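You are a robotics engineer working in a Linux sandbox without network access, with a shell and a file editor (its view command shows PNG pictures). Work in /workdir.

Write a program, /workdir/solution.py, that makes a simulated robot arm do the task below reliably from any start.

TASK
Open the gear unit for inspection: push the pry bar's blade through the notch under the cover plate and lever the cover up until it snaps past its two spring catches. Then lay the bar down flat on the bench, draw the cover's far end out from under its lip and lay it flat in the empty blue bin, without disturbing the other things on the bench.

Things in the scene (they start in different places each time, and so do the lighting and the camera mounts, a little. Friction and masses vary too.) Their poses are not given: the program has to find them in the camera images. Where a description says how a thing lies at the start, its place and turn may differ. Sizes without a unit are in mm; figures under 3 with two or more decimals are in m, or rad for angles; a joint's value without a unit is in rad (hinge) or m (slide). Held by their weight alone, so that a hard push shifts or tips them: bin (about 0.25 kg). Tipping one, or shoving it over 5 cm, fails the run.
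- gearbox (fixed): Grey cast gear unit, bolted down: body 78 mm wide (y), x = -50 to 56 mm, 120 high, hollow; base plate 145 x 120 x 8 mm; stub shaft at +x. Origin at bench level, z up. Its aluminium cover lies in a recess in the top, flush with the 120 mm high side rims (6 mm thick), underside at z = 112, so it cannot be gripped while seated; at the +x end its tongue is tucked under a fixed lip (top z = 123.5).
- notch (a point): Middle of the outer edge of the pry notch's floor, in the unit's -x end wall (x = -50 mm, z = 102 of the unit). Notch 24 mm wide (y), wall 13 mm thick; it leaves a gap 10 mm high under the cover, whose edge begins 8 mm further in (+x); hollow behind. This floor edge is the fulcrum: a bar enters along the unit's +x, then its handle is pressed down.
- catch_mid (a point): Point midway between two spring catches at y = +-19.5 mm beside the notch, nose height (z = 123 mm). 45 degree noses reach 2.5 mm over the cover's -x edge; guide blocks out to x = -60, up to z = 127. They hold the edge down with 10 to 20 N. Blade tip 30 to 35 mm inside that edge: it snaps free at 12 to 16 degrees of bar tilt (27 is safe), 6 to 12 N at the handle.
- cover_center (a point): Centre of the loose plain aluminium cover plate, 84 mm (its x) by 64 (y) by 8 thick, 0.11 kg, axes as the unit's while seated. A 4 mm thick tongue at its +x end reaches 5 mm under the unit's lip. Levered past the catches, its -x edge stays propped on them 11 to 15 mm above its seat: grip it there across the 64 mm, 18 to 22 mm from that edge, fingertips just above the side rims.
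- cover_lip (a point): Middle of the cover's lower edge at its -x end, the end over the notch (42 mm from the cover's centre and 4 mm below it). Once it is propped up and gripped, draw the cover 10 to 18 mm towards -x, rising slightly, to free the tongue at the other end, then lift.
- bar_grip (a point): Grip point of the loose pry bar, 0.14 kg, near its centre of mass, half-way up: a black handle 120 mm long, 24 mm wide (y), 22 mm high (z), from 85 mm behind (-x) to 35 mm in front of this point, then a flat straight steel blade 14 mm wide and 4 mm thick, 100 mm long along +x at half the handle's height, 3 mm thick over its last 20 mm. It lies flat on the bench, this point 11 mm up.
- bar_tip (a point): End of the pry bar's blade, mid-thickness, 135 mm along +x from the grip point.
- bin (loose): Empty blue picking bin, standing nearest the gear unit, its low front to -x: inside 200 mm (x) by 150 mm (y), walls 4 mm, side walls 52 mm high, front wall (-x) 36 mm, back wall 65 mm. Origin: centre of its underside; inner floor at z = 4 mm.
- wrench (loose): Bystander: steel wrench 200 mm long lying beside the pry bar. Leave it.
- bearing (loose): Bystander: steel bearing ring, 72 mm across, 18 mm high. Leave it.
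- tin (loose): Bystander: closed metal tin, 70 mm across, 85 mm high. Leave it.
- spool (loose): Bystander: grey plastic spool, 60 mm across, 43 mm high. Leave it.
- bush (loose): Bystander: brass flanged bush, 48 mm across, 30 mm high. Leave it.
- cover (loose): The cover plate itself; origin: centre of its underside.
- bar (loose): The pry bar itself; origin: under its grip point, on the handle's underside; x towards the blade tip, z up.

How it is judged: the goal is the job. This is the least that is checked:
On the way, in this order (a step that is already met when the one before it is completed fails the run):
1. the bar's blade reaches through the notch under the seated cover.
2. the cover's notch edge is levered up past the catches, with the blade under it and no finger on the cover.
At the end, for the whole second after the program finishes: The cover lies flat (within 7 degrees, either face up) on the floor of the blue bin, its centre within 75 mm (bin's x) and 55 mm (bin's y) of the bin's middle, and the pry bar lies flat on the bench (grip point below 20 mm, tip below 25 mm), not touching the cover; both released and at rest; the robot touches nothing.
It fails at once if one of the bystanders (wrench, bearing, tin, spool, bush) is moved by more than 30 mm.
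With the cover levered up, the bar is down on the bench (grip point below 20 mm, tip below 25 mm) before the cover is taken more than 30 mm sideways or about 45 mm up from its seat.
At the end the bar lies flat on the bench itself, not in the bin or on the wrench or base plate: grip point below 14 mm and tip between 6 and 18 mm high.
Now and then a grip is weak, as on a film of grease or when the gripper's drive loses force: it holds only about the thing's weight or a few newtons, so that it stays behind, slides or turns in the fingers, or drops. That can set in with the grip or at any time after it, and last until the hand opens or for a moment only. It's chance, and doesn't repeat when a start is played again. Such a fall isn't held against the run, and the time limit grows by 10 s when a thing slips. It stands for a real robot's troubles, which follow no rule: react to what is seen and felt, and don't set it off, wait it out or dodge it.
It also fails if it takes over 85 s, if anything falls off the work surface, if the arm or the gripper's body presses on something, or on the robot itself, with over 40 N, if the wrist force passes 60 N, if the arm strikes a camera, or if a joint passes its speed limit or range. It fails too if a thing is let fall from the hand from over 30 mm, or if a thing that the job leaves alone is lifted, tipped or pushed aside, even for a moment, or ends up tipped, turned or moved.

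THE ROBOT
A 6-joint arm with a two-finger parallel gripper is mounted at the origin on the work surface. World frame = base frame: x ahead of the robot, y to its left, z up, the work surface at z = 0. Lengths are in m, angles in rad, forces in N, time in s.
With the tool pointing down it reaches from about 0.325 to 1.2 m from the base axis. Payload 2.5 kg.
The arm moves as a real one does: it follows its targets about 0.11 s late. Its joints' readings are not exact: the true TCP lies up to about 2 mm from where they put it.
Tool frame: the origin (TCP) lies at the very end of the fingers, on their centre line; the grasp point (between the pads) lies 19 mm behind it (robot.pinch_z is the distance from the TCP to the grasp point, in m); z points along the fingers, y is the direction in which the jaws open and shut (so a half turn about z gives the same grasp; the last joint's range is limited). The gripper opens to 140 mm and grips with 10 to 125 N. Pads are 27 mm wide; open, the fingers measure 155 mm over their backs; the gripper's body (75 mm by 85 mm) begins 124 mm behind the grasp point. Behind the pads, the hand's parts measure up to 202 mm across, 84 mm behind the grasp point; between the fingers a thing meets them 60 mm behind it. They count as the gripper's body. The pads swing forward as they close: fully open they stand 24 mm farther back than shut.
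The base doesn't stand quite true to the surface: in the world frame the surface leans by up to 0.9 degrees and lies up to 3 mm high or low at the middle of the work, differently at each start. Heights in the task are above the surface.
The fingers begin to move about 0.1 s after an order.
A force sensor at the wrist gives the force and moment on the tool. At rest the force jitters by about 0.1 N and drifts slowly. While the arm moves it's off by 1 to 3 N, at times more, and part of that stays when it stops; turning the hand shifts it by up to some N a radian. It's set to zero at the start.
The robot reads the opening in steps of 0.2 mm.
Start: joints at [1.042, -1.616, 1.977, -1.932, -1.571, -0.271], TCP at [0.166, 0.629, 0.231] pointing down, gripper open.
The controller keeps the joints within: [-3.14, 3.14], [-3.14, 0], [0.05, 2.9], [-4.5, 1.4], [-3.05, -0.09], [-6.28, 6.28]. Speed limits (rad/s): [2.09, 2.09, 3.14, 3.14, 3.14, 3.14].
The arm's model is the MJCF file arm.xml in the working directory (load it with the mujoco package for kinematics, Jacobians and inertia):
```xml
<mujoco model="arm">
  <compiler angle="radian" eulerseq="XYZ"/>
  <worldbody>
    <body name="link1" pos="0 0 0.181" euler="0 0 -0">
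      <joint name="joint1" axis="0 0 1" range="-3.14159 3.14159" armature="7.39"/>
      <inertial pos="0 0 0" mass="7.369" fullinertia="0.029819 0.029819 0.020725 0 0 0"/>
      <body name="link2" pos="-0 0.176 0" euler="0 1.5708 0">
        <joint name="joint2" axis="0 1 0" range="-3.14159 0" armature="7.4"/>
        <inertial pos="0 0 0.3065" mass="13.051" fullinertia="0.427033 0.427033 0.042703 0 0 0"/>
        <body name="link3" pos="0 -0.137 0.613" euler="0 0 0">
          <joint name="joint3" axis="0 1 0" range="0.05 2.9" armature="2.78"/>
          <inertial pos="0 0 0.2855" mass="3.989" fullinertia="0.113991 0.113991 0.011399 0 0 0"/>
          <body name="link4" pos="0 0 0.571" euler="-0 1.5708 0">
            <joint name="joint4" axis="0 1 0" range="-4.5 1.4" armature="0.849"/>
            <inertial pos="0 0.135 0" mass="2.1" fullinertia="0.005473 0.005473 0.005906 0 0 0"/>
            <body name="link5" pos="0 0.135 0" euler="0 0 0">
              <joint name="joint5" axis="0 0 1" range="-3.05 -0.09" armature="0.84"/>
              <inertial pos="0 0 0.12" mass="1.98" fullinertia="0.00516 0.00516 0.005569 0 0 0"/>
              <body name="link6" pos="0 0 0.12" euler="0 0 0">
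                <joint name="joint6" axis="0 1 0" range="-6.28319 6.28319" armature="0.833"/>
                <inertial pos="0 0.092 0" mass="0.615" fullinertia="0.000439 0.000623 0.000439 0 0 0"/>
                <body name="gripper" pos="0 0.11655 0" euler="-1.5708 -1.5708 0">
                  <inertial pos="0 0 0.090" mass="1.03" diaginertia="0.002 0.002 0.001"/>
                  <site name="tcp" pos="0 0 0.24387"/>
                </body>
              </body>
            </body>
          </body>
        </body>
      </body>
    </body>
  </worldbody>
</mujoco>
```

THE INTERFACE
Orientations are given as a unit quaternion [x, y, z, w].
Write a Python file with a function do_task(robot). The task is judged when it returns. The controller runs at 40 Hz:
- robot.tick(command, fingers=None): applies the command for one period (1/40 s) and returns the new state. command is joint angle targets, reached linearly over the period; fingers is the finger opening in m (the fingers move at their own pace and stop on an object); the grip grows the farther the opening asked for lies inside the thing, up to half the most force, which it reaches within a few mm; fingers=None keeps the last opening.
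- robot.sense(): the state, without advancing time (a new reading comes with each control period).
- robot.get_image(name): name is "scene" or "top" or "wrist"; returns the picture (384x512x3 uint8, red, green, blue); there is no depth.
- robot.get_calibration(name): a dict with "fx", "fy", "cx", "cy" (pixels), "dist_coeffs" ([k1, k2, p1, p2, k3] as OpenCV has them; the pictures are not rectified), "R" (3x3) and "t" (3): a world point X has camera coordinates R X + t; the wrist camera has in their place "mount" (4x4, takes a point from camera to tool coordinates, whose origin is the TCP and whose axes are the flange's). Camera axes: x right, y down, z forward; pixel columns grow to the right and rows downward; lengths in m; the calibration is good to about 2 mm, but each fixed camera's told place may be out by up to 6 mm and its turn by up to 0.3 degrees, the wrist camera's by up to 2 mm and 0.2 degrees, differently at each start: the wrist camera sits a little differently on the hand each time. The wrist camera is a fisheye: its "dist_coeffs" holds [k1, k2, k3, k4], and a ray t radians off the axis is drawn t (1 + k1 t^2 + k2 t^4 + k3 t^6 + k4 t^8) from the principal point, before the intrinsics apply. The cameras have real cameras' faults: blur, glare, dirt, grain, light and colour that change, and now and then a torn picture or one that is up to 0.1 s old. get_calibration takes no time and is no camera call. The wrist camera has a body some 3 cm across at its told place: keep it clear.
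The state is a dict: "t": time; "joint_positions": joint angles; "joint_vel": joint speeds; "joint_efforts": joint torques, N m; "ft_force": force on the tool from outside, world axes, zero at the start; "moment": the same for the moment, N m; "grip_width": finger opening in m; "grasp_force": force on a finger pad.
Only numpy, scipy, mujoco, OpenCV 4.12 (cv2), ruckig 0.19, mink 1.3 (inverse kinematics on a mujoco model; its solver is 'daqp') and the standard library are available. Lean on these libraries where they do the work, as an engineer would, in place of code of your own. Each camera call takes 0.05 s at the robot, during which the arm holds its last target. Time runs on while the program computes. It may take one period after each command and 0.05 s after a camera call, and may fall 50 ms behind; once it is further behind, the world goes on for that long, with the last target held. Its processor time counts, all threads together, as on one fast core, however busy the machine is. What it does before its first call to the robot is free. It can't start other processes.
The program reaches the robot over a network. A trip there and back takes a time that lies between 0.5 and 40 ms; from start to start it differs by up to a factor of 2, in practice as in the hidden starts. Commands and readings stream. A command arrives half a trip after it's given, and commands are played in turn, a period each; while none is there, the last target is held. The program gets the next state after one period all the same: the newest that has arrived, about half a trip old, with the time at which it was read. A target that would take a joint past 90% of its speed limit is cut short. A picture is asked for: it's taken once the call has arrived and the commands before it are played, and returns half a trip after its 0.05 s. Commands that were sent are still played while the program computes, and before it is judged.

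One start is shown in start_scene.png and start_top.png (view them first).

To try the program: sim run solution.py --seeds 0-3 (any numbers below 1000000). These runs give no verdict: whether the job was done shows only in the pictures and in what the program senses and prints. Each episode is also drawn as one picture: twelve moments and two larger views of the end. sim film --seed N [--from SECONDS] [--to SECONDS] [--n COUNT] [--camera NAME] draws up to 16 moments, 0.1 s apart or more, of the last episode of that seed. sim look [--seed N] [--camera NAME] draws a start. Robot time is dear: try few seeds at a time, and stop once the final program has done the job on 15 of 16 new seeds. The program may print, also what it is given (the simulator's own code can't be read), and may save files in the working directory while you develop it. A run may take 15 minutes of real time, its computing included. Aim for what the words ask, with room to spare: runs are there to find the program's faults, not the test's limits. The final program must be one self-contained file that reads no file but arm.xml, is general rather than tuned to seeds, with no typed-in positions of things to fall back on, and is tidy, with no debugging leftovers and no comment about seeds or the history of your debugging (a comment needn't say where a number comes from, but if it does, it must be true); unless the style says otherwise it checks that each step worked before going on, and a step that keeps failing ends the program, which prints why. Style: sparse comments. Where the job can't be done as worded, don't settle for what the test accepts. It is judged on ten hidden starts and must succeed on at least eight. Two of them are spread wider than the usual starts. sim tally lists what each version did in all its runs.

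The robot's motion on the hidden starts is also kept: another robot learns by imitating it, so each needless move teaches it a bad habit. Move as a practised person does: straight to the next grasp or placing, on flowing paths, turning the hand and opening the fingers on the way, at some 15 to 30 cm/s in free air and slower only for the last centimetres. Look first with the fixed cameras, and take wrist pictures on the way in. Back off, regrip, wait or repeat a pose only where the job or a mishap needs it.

View /workdir/start_scene.png

View /workdir/start_top.png

```bash
cd /workdir; ls -la; sim --help; sim run --help; sim look --help; sim film --help; nproc; python -V
```

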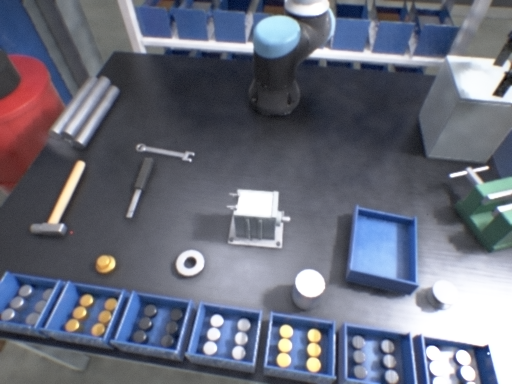

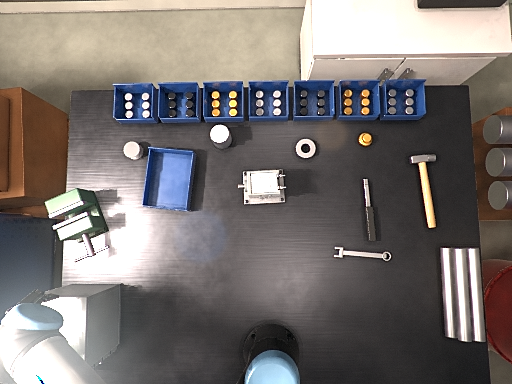

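```text
total 560
drwxr-xr-x  3 agent agent   4096 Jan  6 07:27 .
drwxr-xr-x 23 root  root    4096 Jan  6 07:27 ..
-rw-r--r--  1 agent agent   1916 Jan  1  1970 arm.xml
drwxr-xr-x  2 agent agent   4096 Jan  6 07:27 pics
-rw-r--r--  1 agent agent 281417 Jan  1  1970 start_scene.png
-rw-r--r--  1 agent agent 271726 Jan  1  1970 start_top.png
usage: sim [-h] {run,look,film,tally} ...

positional arguments:
  {run,look,film,tally}

options:
  -h, --help            show this help message and exit
usage: sim run [-h] [--seeds SEEDS] [--film] program

positional arguments:
  program

options:
  -h, --help     show this help message and exit
  --seeds SEEDS
  --film
usage: sim look [-h] [--seed SEED] [--camera CAMERA]

options:
  -h, --help       show this help message and exit
  --seed SEED
  --camera CAMERA
usage: sim film [-h] [--seed SEED] [--from START] [--to STOP] [--n N]
                [--camera CAMERA]

options:
  -h, --help       show this help message and exit
  --seed SEED
  --from START
  --to STOP
  --n N
  --camera CAMERA
4
Python 3.13.15
```

```bash
cd /workdir; for s in 0 1 2 3 4 5; do sim look --seed $s; done; sim look --seed 0 --camera wrist; ls -la pics; sim tally
```

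```text
picture: /workdir/pics/look_1.png
picture: /workdir/pics/look_2.png
picture: /workdir/pics/look_3.png
picture: /workdir/pics/look_4.png
picture: /workdir/pics/look_5.png
picture: /workdir/pics/look_6.png
picture: /workdir/pics/look_7.png
total 1996
drwxr-xr-x 2 agent agent   4096 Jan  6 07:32 .
drwxr-xr-x 3 agent agent   4096 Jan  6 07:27 ..
-rw-r--r-- 1 agent agent 300778 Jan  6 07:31 look_1.png
-rw-r--r-- 1 agent agent 286504 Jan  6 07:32 look_2.png
-rw-r--r-- 1 agent agent 287577 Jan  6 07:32 look_3.png
-rw-r--r-- 1 agent agent 284662 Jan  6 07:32 look_4.png
-rw-r--r-- 1 agent agent 295894 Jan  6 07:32 look_5.png
-rw-r--r-- 1 agent agent 319891 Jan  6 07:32 look_6.png
-rw-r--r-- 1 agent agent 242825 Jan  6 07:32 look_7.png
no runs yet
```

```bash
cd /workdir; for s in 0 1 2 3 4 5; do sim look --seed $s --camera top; done; python -c "
import cv2,numpy as np
for n,r in (('a',range(1,7)),('b',range(8,14))):
    I=[cv2.imread(f'pics/look_{i}.png') for i in r]
    cv2.imwrite(f'/tmp/{n}.png',np.vstack([np.hstack(I[:3]),np.hstack(I[3:])]))
"
```

View /tmp/a.png

View /tmp/b.png

View /workdir/pics/look_7.png

```text
picture: /workdir/pics/look_8.png
picture: /workdir/pics/look_9.png
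picture: /workdir/pics/look_10.png
picture: /workdir/pics/look_11.png
picture: /workdir/pics/look_12.png
picture: /workdir/pics/look_13.png
```

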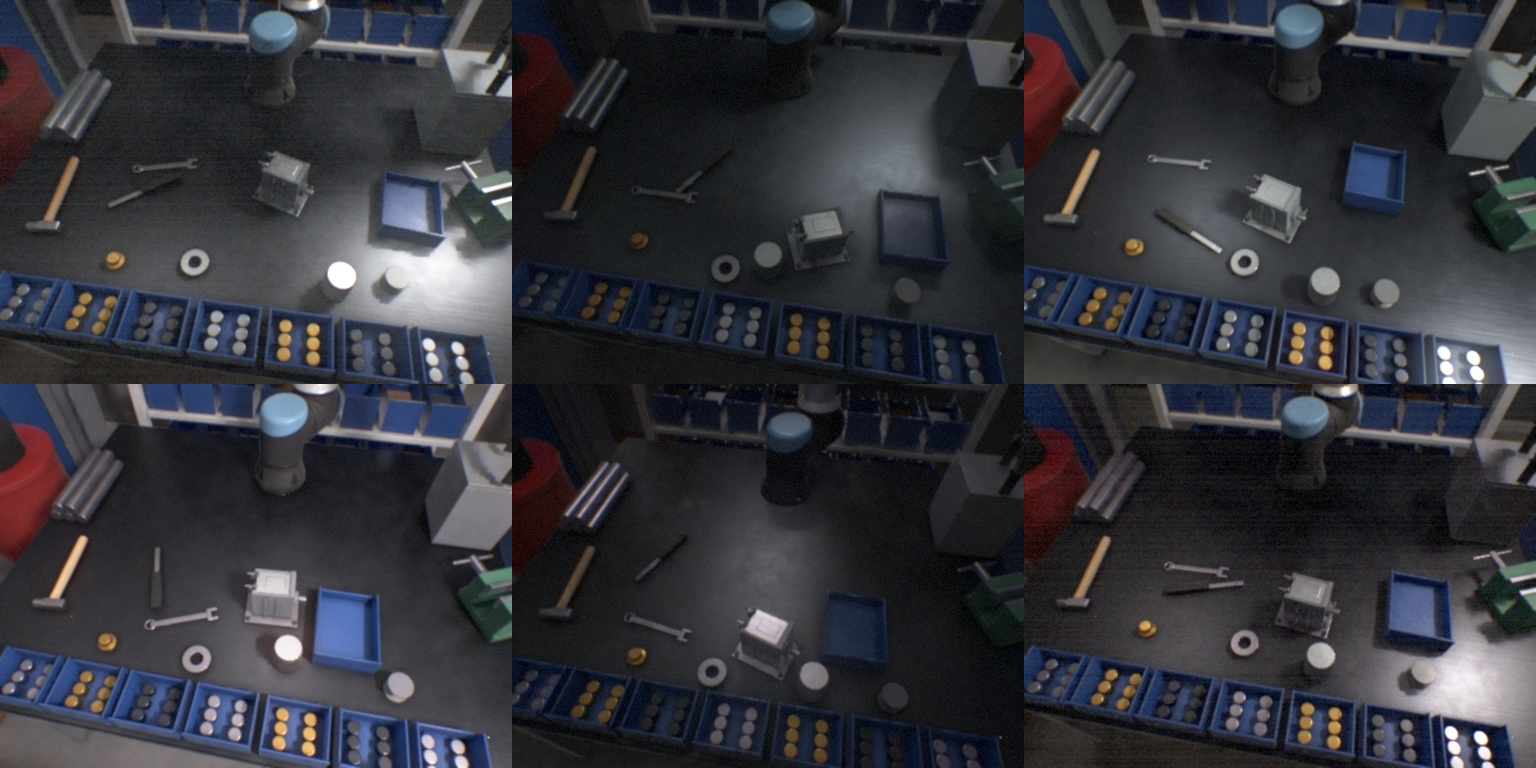

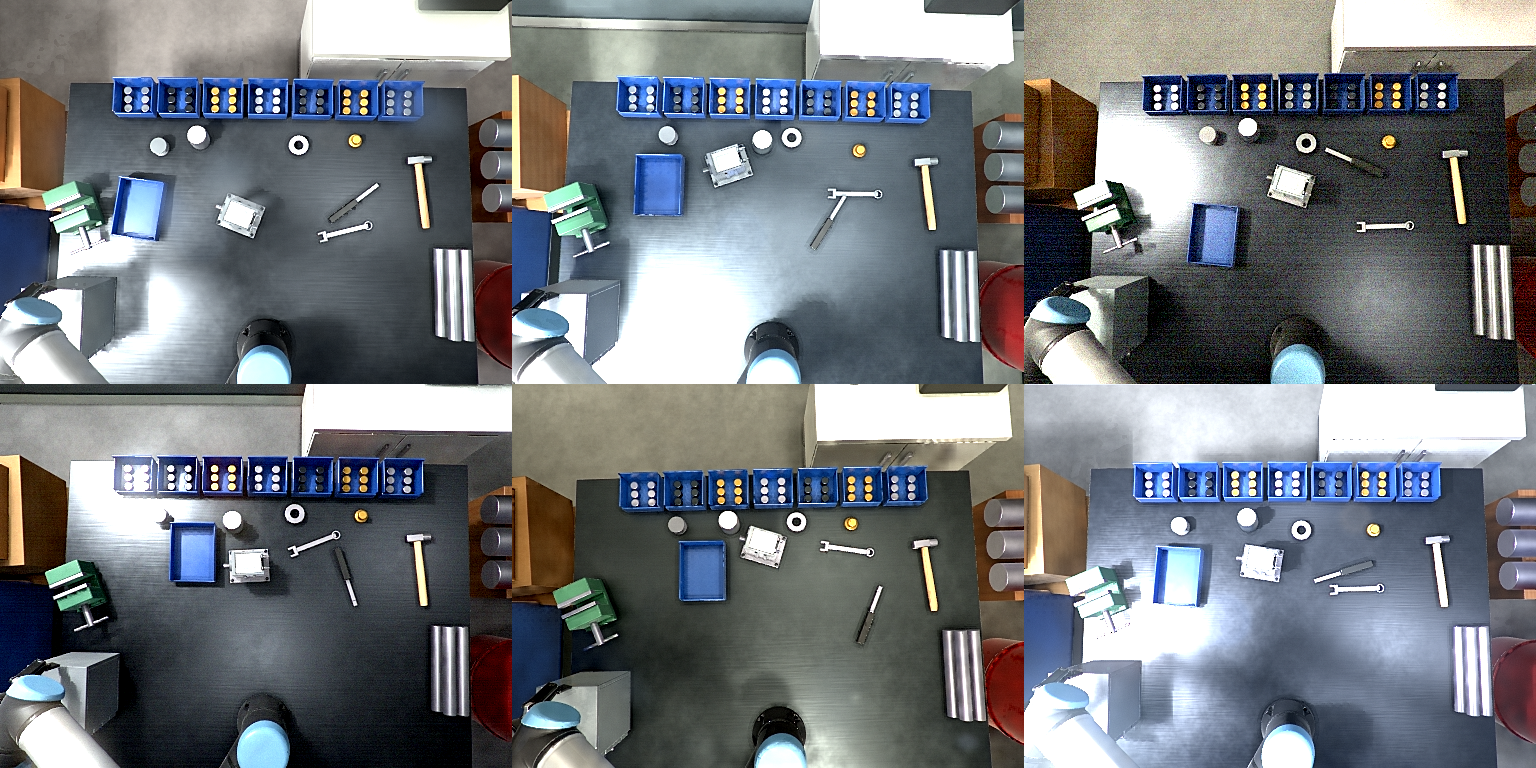

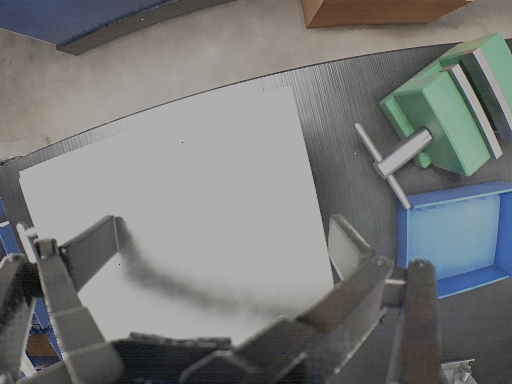

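```bash
cd /workdir; mkdir -p dev data; cat > dev/grab.py <<'E'
import numpy as np, pickle, time, os, glob
def do_task(robot):
    d={'cal':{n:robot.get_calibration(n) for n in('scene','top','wrist')},'s':robot.sense()}
    d['im']={n:[robot.get_image(n) for _ in range(3)] for n in('scene','top')}
    d['im']['wrist']=[robot.get_image('wrist')]
    print(d['cal'],d['s'],robot.pinch_z,[a for a in dir(robot) if a[0]!='_'],robot.sense()['t'])
    n=len(glob.glob('data/g*.pkl'))
    pickle.dump(d,open(f'data/g{n}.pkl','wb'))
E
time sim run dev/grab.py --seeds 0; ls data
```

```text
seed 0: ran (1.93 s)
  peaks (forces smoothed over 0.04 s; joint_speed as a share of its limit): {'wrist_N': 0.06, 'joint_speed': 0.0}
  printed:
    {'scene': {'fx': 343.84000000000003, 'fy': 343.68000000000006, 'cx': 256.3, 'cy': 191.82, 'dist_coeffs': array([-0.028 ,  0.0185,  0.    ,  0.    ,  0.    ]), 'R': array([[-0.12815527,  0.9916427 ,  0.01486579],
           [ 0.80780048,  0.11306884, -0.57851001],
           [-0.57535608, -0.06213051, -0.81553981]]), 't': array([ 0.04722795, -0.37277623,  1.30001623])}, 'top': {'fx': 345.69066666666663, 'fy': 345.25333333333333, 'cx': 259.22266666666667, 'cy': 191.72933333333333, 'dist_coeffs': array([-0.0562 ,  0.06441,  0.0006 ,  0.00081, -0.02084]), 'R': array([[ 0.01108773, -0.99989815, -0.00898597],
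           [-0.99613422, -0.01026195, -0.08724286],
           [ 0.08714176,  0.00991856, -0.99614654]]), 't': array([0.01815252, 0.54110602, 1.20791026])}, 'wrist': {'fx': 335.44000000000005, 'fy': 335.20000000000005, 'cx': 255.5, 'cy': 191.5, 'dist_coeffs': array([-0.012,  0.   ,  0.   ,  0.   ]), 'mount': array([[ 8.26509471e-04, -9.77705439e-01, -2.09979503e-01,
             6.98802905e-02],
           [ 9.99999076e-01,  1.03479954e-03, -8.82088139e-04,
             2.43174410e-02],
           [ 1.07970906e-03, -2.09978579e-01,  9.77705390e-01,
            -2.23421545e-01],
           [ 0.00000000e+00,  0.00000000e+00,  0.00000000e+00,
             1.00000000e+00]])}} {'t': 0.0, 'joint_positions': array([ 1.04199892, -1.61630034,  1.97740209, -1.93189969, -1.57079991,
           -0.2710029 ]), 'joint_vel': array([ 3.63556280e-04, -3.05564208e-04, -1.38772911e-03, -3.99180495e-05,
           -1.92696709e-03,  3.33721742e-04]), 'joint_efforts': array([ 5.63991891e-02, -4.07935733e+01, -4.45752224e+01, -4.25949796e+00,
           -1.51291241e-02,  5.10299574e-03]), 'ft_force': array([0., 0., 0.]), 'moment': array([-6.43646531e-05, -9.05631232e-04,  5.47825751e-04]), 'grasp_force': 0.0, 'grip_width': 0.140058} 0.0188 ['MotionError', 'get_calibration', 'get_image', 'pinch_z', 'sense', 'tick'] 0.6167
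1 run
g0.pkl

real	0m8.826s
user	0m0.038s
sys	0m0.008s
```

```bash
cd /workdir; cat > dev/bp.py <<'E'
import numpy as np,pickle,cv2,mujoco
d=pickle.load(open('data/g0.pkl','rb'))
def bp(n,u,v,z):
    c=d['cal'][n];K=np.array([[c['fx'],0,c['cx']],[0,c['fy'],c['cy']],[0,0,1]])
    r=np.r_[cv2.undistortPoints(np.array([[[u,v]]],float),K,c['dist_coeffs']).ravel(),1]@c['R'];o=-c['R'].T@c['t']
    return (o+r*(z-o[2])/r[2]).round(4)
for n in('top','scene'):c=d['cal'][n];print(-c['R'].T@c['t'])
print(bp('top',238,212,.12),bp('scene',286,167,.12),bp('top',378,185,.011),bp('top',331,220,.011),bp('scene',109,207,.011),bp('top',139,208,.03))
for z in(.15,.18,.2,.22):print(z,bp('top',88,277,z),bp('scene',453,94,z))
m=mujoco.MjModel.from_xml_path('arm.xml');D=mujoco.MjData(m);D.qpos[:]=d['s']['joint_positions'];mujoco.mj_forward(m,D);print(D.site_xpos,D.site_xmat.reshape(3,3))
cv2.imwrite('/tmp/a.png',np.vstack([np.hstack([cv2.resize(i[130:260,190:400,::-1],None,fx=3,fy=3,interpolation=cv2.INTER_CUBIC) for i in d['im']['top'][:2]]),np.hstack([cv2.resize(i[120:250,105:315,::-1],None,fx=3,fy=3,interpolation=cv2.INTER_CUBIC) for i in d['im']['scene'][:2]])]))
E
python dev/bp.py
```

View /tmp/a.png

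```text
[0.43355353 0.01172275 1.25062638]
[1.05515357 0.0760868  0.84385813]
[0.4651 0.0916 0.12  ] [0.4509 0.0905 0.12  ] [ 0.5709 -0.4048  0.011 ] [ 0.4431 -0.2336  0.011 ] [ 0.5792 -0.3994  0.011 ] [0.4777 0.4519 0.03  ]
0.15 [0.2518 0.5646 0.15  ] [0.1012 0.5931 0.15  ]
0.18 [0.2567 0.5496 0.18  ] [0.1424 0.5707 0.18  ]
0.2 [0.2601 0.5395 0.2   ] [0.1699 0.5558 0.2   ]
0.22 [0.2634 0.5295 0.22  ] [0.1974 0.5409 0.22  ]
[[0.16572841 0.62852934 0.23120568]] [[ 2.54945006e-01  9.66955554e-01  3.75168409e-06]
 [ 9.66955554e-01 -2.54945006e-01 -7.70044177e-06]
 [-6.48951182e-06  5.59090094e-06 -1.00000000e+00]]
```

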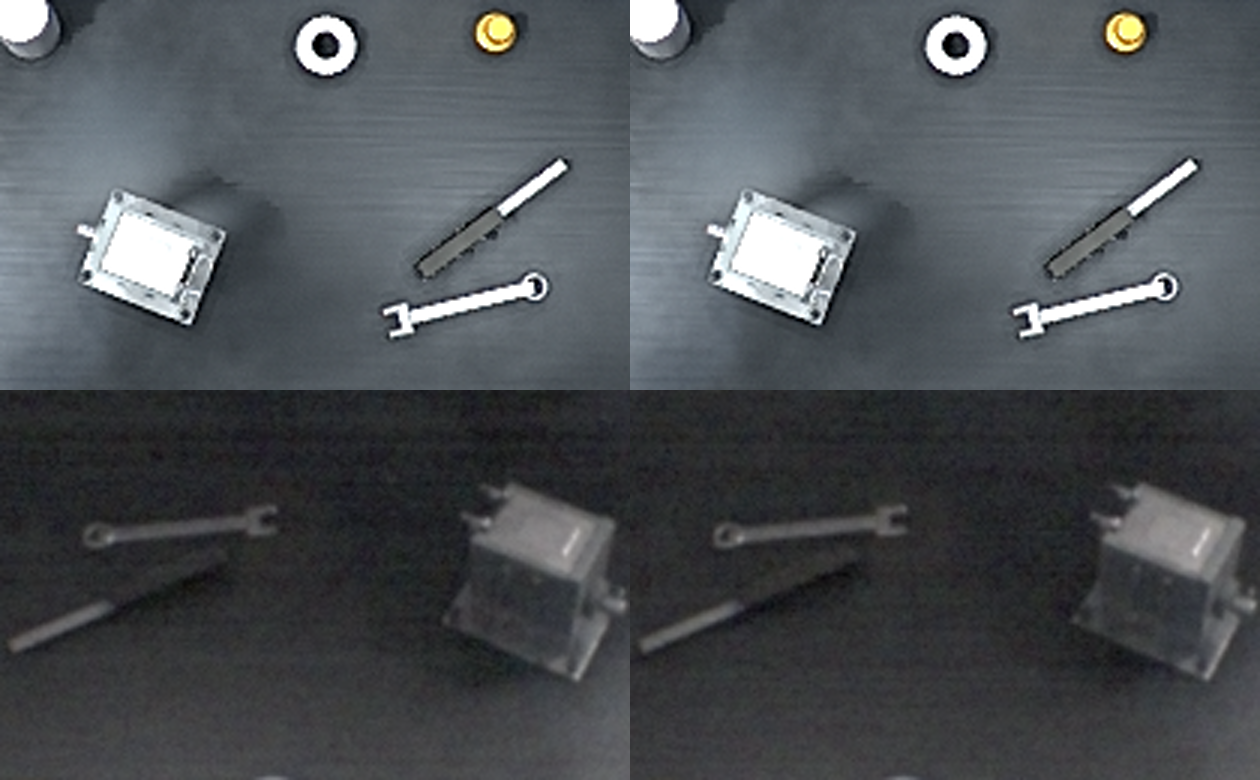

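```bash
cd /workdir; cat > dev/expl.py <<'E'
import numpy as np, pickle, mujoco, mink
from scipy.spatial.transform import Rotation as Ro
m=mujoco.MjModel.from_xml_path('arm.xml');cfg=mink.Configuration(m)
task=mink.FrameTask('tcp','site',1.,1.)
def pose(p):
    T=np.eye(4);T[:3,:3]=Ro.from_euler('ZYX',[p[3],p[4],np.pi]).as_matrix();T[:3,3]=p[:3];return T
def ik(p,q):
    cfg.update(q);task.set_target(mink.SE3.from_matrix(pose(p)))
    for _ in range(3):cfg.integrate_inplace(mink.solve_ik(cfg,[task],1.,'daqp',1e-9),1.)
    return cfg.q.copy()
def fk(q):
    cfg.update(q);return cfg.get_transform_frame_to_world('tcp','site').as_matrix()
def do_task(robot):
    s=robot.sense();q=s['joint_positions'];T=fk(q);p=np.r_[T[:3,3],np.arctan2(T[1,0],T[0,0]),0]
    out=[];log=[]
    def go(g,dur,f=None):
        nonlocal p,q
        g=np.array(g,float);n=int(dur*40)
        for i in range(1,n+1):
            u=i/n;u=u**3*(10-15*u+6*u*u);q=ik(p+(g-p)*u,q);log.append((q,robot.tick(q,f)))
        p=g
        for i in range(8):log.append((q,robot.tick(q,f)))
    def snap(cams=('wrist',)):
        for c in cams:out.append((c,robot.get_image(c),fk(robot.sense()['joint_positions'])))
    U=np.array([.458,.09]);ya=np.radians(68);e=np.array([np.cos(ya),np.sin(ya)])
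    go([.2,.55,.29,ya,0],1,.06)
    go([*(U-.03*e),.2,ya,0],2.2);snap()
    go([*(U-.03*e),.15,ya,0],.7,.09);snap()
    go([*(U-.13*e),.18,ya,0],1,.024);snap()
    go([*(U-.21*e),.115,ya,0],1);snap()
    go([*(U-.21*e),.115,ya,-.4],1);snap()
    B=np.array([.492,-.296]);yb=np.arctan2(-.171,.128)
    go([*B,.12,yb,0],2.5,.06);snap()
    go([*B,.05,yb,0],.8,.06);snap()
    pickle.dump(dict(out=out,log=log,cal={n:robot.get_calibration(n) for n in('scene','top','wrist')}),open('data/e0.pkl','wb'))
E
sim run dev/expl.py --seeds 0; python -c "
import pickle,cv2,numpy as np
d=pickle.load(open('data/e0.pkl','rb'));I=[o[1][...,::-1] for o in d['out']];I+=[I[0]*0]*2
cv2.imwrite('/tmp/a.png',np.vstack([np.hstack(I[i:i+3]) for i in(0,3,6)]))"
```

View /tmp/a.png

```text
seed 0: ran (13.77 s)
  peaks (forces smoothed over 0.04 s; joint_speed as a share of its limit): {'wrist_N': 51.61, 'joint_speed': 0.61}
seed 0 drawn, picture: /workdir/pics/film_2_0.png
1 run
```

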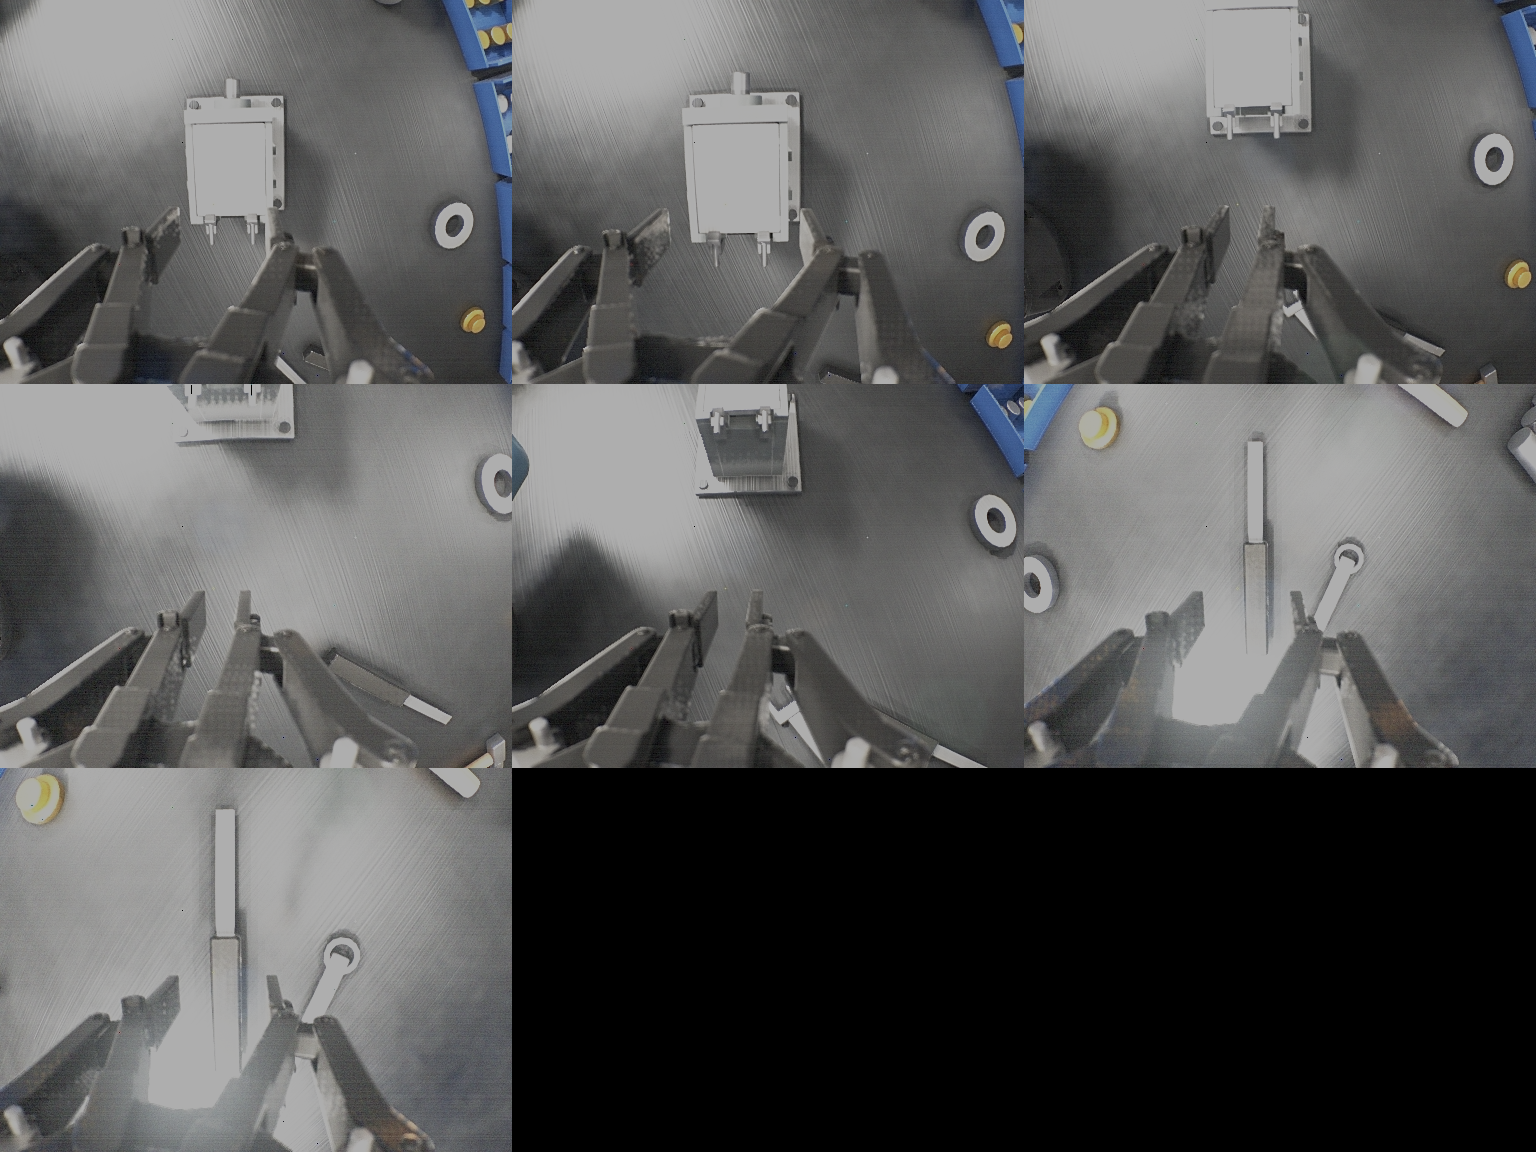

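```bash
cd /workdir; python -c "
import pickle,cv2,numpy as np
d=pickle.load(open('data/e0.pkl','rb'))
for q,s in d['log'][::5]:print(round(s['t'],2),s['ft_force'].round(1),s['moment'].round(2),round(s['grip_width'],4),np.abs(q-s['joint_positions']).max().round(4))
I=[o[1][...,::-1] for o in d['out']]
f=lambda i,x,y:cv2.resize(cv2.convertScaleAbs(I[i][y:y+200,x:x+170],alpha=1.4),None,fx=4,fy=4,interpolation=cv2.INTER_CUBIC)
cv2.imwrite('/tmp/a.png',np.vstack([np.hstack([f(0,150,60),f(1,140,70)]),np.hstack([f(2,150,0),f(4,150,0)])]))"
```

View /tmp/a.png

View /workdir/pics/film_2_0.png

```text
0.01 [-0.2 -0.   0.1] [-0.  0. -0.] 0.1401 0.0
0.13 [-0.1  0.  -0.1] [0.01 0.   0.01] 0.1391 0.0039
0.26 [-45.8   9.2  37.3] [ 2.09 12.37  0.28] 0.1099 0.0155
0.38 [-31.9  31.6  13.2] [5.97 6.28 0.02] 0.0783 0.0285
0.51 [-1.   1.  -0.9] [ 0.04  0.04 -0.  ] 0.0601 0.0373
0.63 [-0.7  1.3 -0.9] [ 0.01 -0.01  0.02] 0.0601 0.0362
0.76 [-2.  -1.7  1.2] [-0.07 -0.02  0.  ] 0.0601 0.0268
0.88 [-0.5 -1.2 -0.1] [-0.11 -0.04  0.01] 0.0601 0.0134
1.01 [ 0.7 -0.1 -0.1] [-0.09 -0.03 -0.01] 0.0601 0.0032
1.13 [ 0.3  0.2 -0.3] [-0.02 -0.   -0.01] 0.0601 0.0005
1.26 [ 0.2  0.1 -0.2] [-0.02 -0.02  0.01] 0.0601 0.0003
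1.38 [ 0.1  0.7 -0.2] [ 0.04  0.01 -0.  ] 0.0601 0.0053
1.51 [ 0.3  1.1 -0.3] [0.1  0.04 0.  ] 0.0601 0.0173
1.63 [-0.1  1.   1. ] [0.12 0.06 0.01] 0.0601 0.0348
1.76 [-0.8  1.8 -1. ] [ 0.16  0.07 -0.01] 0.0601 0.0565
1.88 [ 0.2  0.8 -0.4] [ 0.15  0.06 -0.  ] 0.0601 0.0811
2.01 [0.4 0.2 0.3] [0.12 0.08 0.  ] 0.0601 0.1071
2.13 [-1.   1.1  1.1] [ 0.09  0.04 -0.01] 0.0601 0.1318
2.26 [0.8 1.5 1.5] [0.06 0.04 0.01] 0.0601 0.1511
2.38 [-1.  -0.9 -1.2] [ 0.02  0.02 -0.01] 0.0601 0.16
2.51 [-1.4 -1.5 -1.6] [-0.04 -0.    0.  ] 0.0601 0.1554
2.63 [ 0.4 -0.8 -0.2] [-0.06 -0.05  0.  ] 0.0601 0.1381
2.76 [ 2.2  1.7 -2.1] [-0.09 -0.06 -0.01] 0.0601 0.1127
2.88 [ 0.8 -2.2  0.1] [-0.13 -0.06 -0.01] 0.0601 0.0845
3.01 [-1.5 -2.7  0.1] [-0.14 -0.06 -0.01] 0.0601 0.0574
3.13 [ 0.3 -0.9 -0.3] [-0.14 -0.08 -0.  ] 0.0601 0.0339
3.26 [ 1.  -0.4 -0. ] [-0.11 -0.06  0.01] 0.0601 0.0154
3.38 [ 0.2 -0.5 -0.5] [-0.08 -0.05  0.  ] 0.0601 0.004
3.51 [-0.1  0.4 -0.3] [-0.01 -0.01  0.  ] 0.0601 0.0005
3.73 [-0.3  0.5 -0.2] [0.   0.01 0.01] 0.0601 0.0004
3.86 [-0.3  0.2  0.5] [0.01 0.01 0.  ] 0.066 0.0105
3.98 [-0.5  0.4  1.5] [-0.01  0.01 -0.01] 0.0898 0.0296
4.11 [ 0.8 -0.3  1. ] [-0.03 -0.01  0.  ] 0.09 0.0403
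4.23 [ 0.1 -1.1  0.1] [-0.01 -0.01  0.  ] 0.09 0.0328
4.36 [-0.2 -0.1 -1.7] [-0.    0.01 -0.  ] 0.09 0.0132
4.48 [ 0.1  0.3 -0.4] [-0.01 -0.    0.  ] 0.09 0.0021
4.71 [ 0.  -0.   0.2] [ 0.    0.01 -0.  ] 0.09 0.0
4.83 [0.1 0.2 0. ] [ 0.04 -0.02  0.01] 0.0891 0.0061
4.96 [ 0.3  0.9 -0.4] [ 0.1  -0.04  0.01] 0.0593 0.0253
5.08 [ 0.4  0.9 -1.5] [ 0.15 -0.06  0.01] 0.0281 0.0483
5.21 [ 0.6 -0.7 -1. ] [ 0.08 -0.02 -0.01] 0.024 0.0638
5.33 [ 0.2  0.  -0.7] [0.01 0.   0.  ] 0.024 0.0648
5.46 [-1.  -0.6  0.4] [-0.08  0.02  0.  ] 0.024 0.0499
5.58 [-0.8 -0.7  0.8] [-0.12  0.05 -0.  ] 0.024 0.0259
5.71 [ 0.4 -1.3  0.5] [-0.1   0.03  0.01] 0.024 0.0063
5.83 [ 0.1  0.2 -0.3] [ 0.01  0.01 -0.01] 0.024 0.0008
6.05 [ 0.2  0.3 -0.1] [ 0.01 -0.01 -0.  ] 0.024 0.0008
6.17 [0.2 0.6 0.6] [ 0.06 -0.04  0.  ] 0.024 0.0112
6.3 [-0.4  0.2  0.7] [ 0.11 -0.03 -0.02] 0.024 0.0307
6.42 [-0.8  0.7 -0.3] [ 0.1  -0.05 -0.01] 0.024 0.0485
6.55 [-1.5 -0.9 -0.2] [ 0.04 -0.01 -0.01] 0.024 0.056
6.67 [ 0.3 -0.4  0.3] [-0.02  0.01  0.  ] 0.024 0.05
6.8 [-0.6 -0.8 -0.9] [-0.07  0.03  0.  ] 0.024 0.0332
6.92 [-1.  -0.1  0.2] [-0.08  0.03 -0.  ] 0.024 0.0134
7.05 [-0.1 -0.7 -0.2] [-0.04  0.03 -0.02] 0.024 0.0023
7.17 [-0.2  0.5  0. ] [ 0.02  0.01 -0.  ] 0.024 0.0003
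7.39 [0.1 0.5 0.2] [ 0.03 -0.01 -0.01] 0.024 0.0061
7.52 [ 0.7  0.9 -0. ] [ 0.07 -0.05 -0.02] 0.024 0.0332
7.64 [ 0.4  0.9 -0.2] [ 0.04 -0.01  0.01] 0.024 0.0691
7.77 [0.1 1.1 0.4] [-0.14  0.05  0.  ] 0.024 0.0947
7.89 [0.8 0.9 1. ] [-0.39  0.15  0.01] 0.024 0.0982
8.02 [-0.3 -0.8  0.3] [-0.63  0.25 -0.  ] 0.024 0.0782
8.14 [-0.8 -0.8  0.5] [-0.82  0.34  0.01] 0.024 0.0438
8.27 [-0.2 -0.5  0.4] [-0.9   0.36  0.02] 0.024 0.0127
8.39 [-0.2 -0.4  1. ] [-0.86  0.36 -0.01] 0.024 0.0018
8.61 [-0.  -0.1  0.9] [-0.83  0.36  0.01] 0.024 0.0001
8.73 [0.3 0.1 1. ] [-0.85  0.34 -0.  ] 0.0299 0.0058
8.86 [-0.2  0.1  0.3] [-0.82  0.34 -0.  ] 0.059 0.0228
8.98 [-0.2 -0.3  1.4] [-0.82  0.37  0.02] 0.0601 0.0498
9.11 [-0.6 -0.2  0.5] [-0.79  0.4   0.  ] 0.0601 0.0845
9.23 [-0.1  0.3 -0. ] [-0.72  0.44  0.01] 0.0601 0.1251
9.36 [0.5 0.8 0.7] [-0.64  0.52 -0.01] 0.0601 0.1691
9.48 [-0.3 -0.3  1.5] [-0.54  0.53  0.01] 0.0601 0.2121
9.61 [ 2.7 -1.1  2.8] [-0.41  0.57  0.01] 0.0601 0.2477
9.73 [ 0.7 -0.7  0.2] [-0.27  0.56 -0.  ] 0.0601 0.2695
9.86 [-0.3 -1.3  0.4] [-0.14  0.52 -0.  ] 0.0601 0.2743
9.98 [-1.   0.6 -0.8] [-0.04  0.42 -0.01] 0.0601 0.2636
10.11 [ 2.  -2.2 -0.4] [ 0.02  0.32 -0.01] 0.0601 0.2411
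10.23 [-0.8 -0.   0.6] [ 0.04  0.2  -0.02] 0.0601 0.2108
10.36 [ 1.5 -3.6 -0.2] [ 0.    0.1  -0.01] 0.0601 0.1759
10.48 [ 2.2 -3.   0.5] [-0.02  0.05 -0.02] 0.0601 0.1388
10.61 [ 1.7 -4.2 -0. ] [-0.06 -0.02 -0.02] 0.0601 0.1017
10.73 [ 1.7 -3.9  0.1] [-0.11 -0.03 -0.03] 0.0601 0.0669
10.86 [ 0.4 -3.7 -0.2] [-0.12 -0.03 -0.02] 0.0601 0.0366
10.98 [ 1.2 -3.5 -0.3] [-0.14 -0.05 -0.04] 0.0601 0.014
11.11 [ 0.5 -3.5 -0.5] [-0.13 -0.03 -0.04] 0.0601 0.0027
11.23 [ 0.5 -2.9 -0.3] [-0.11 -0.   -0.03] 0.0601 0.0003
11.46 [ 0.5 -3.2 -0.3] [-0.09  0.01 -0.03] 0.0601 0.0025
11.58 [ 0.5 -2.8  0.4] [-0.09 -0.02 -0.02] 0.0601 0.0186
11.71 [ 0.8 -3.5  1.3] [-0.12 -0.04 -0.03] 0.0601 0.0398
11.83 [-0.  -3.8  0.3] [-0.1  -0.02 -0.03] 0.0601 0.0505
11.96 [ 2.  -3.5 -0.9] [-0.1  -0.02 -0.04] 0.0601 0.0432
12.08 [ 1.3 -2.8 -0.9] [-0.1  -0.03 -0.03] 0.0601 0.0222
12.21 [ 0.7 -3.4 -0.4] [-0.09 -0.02 -0.02] 0.0601 0.0048
12.33 [ 0.6 -2.5  0.3] [-0.09 -0.01 -0.03] 0.0601 0.0006
```

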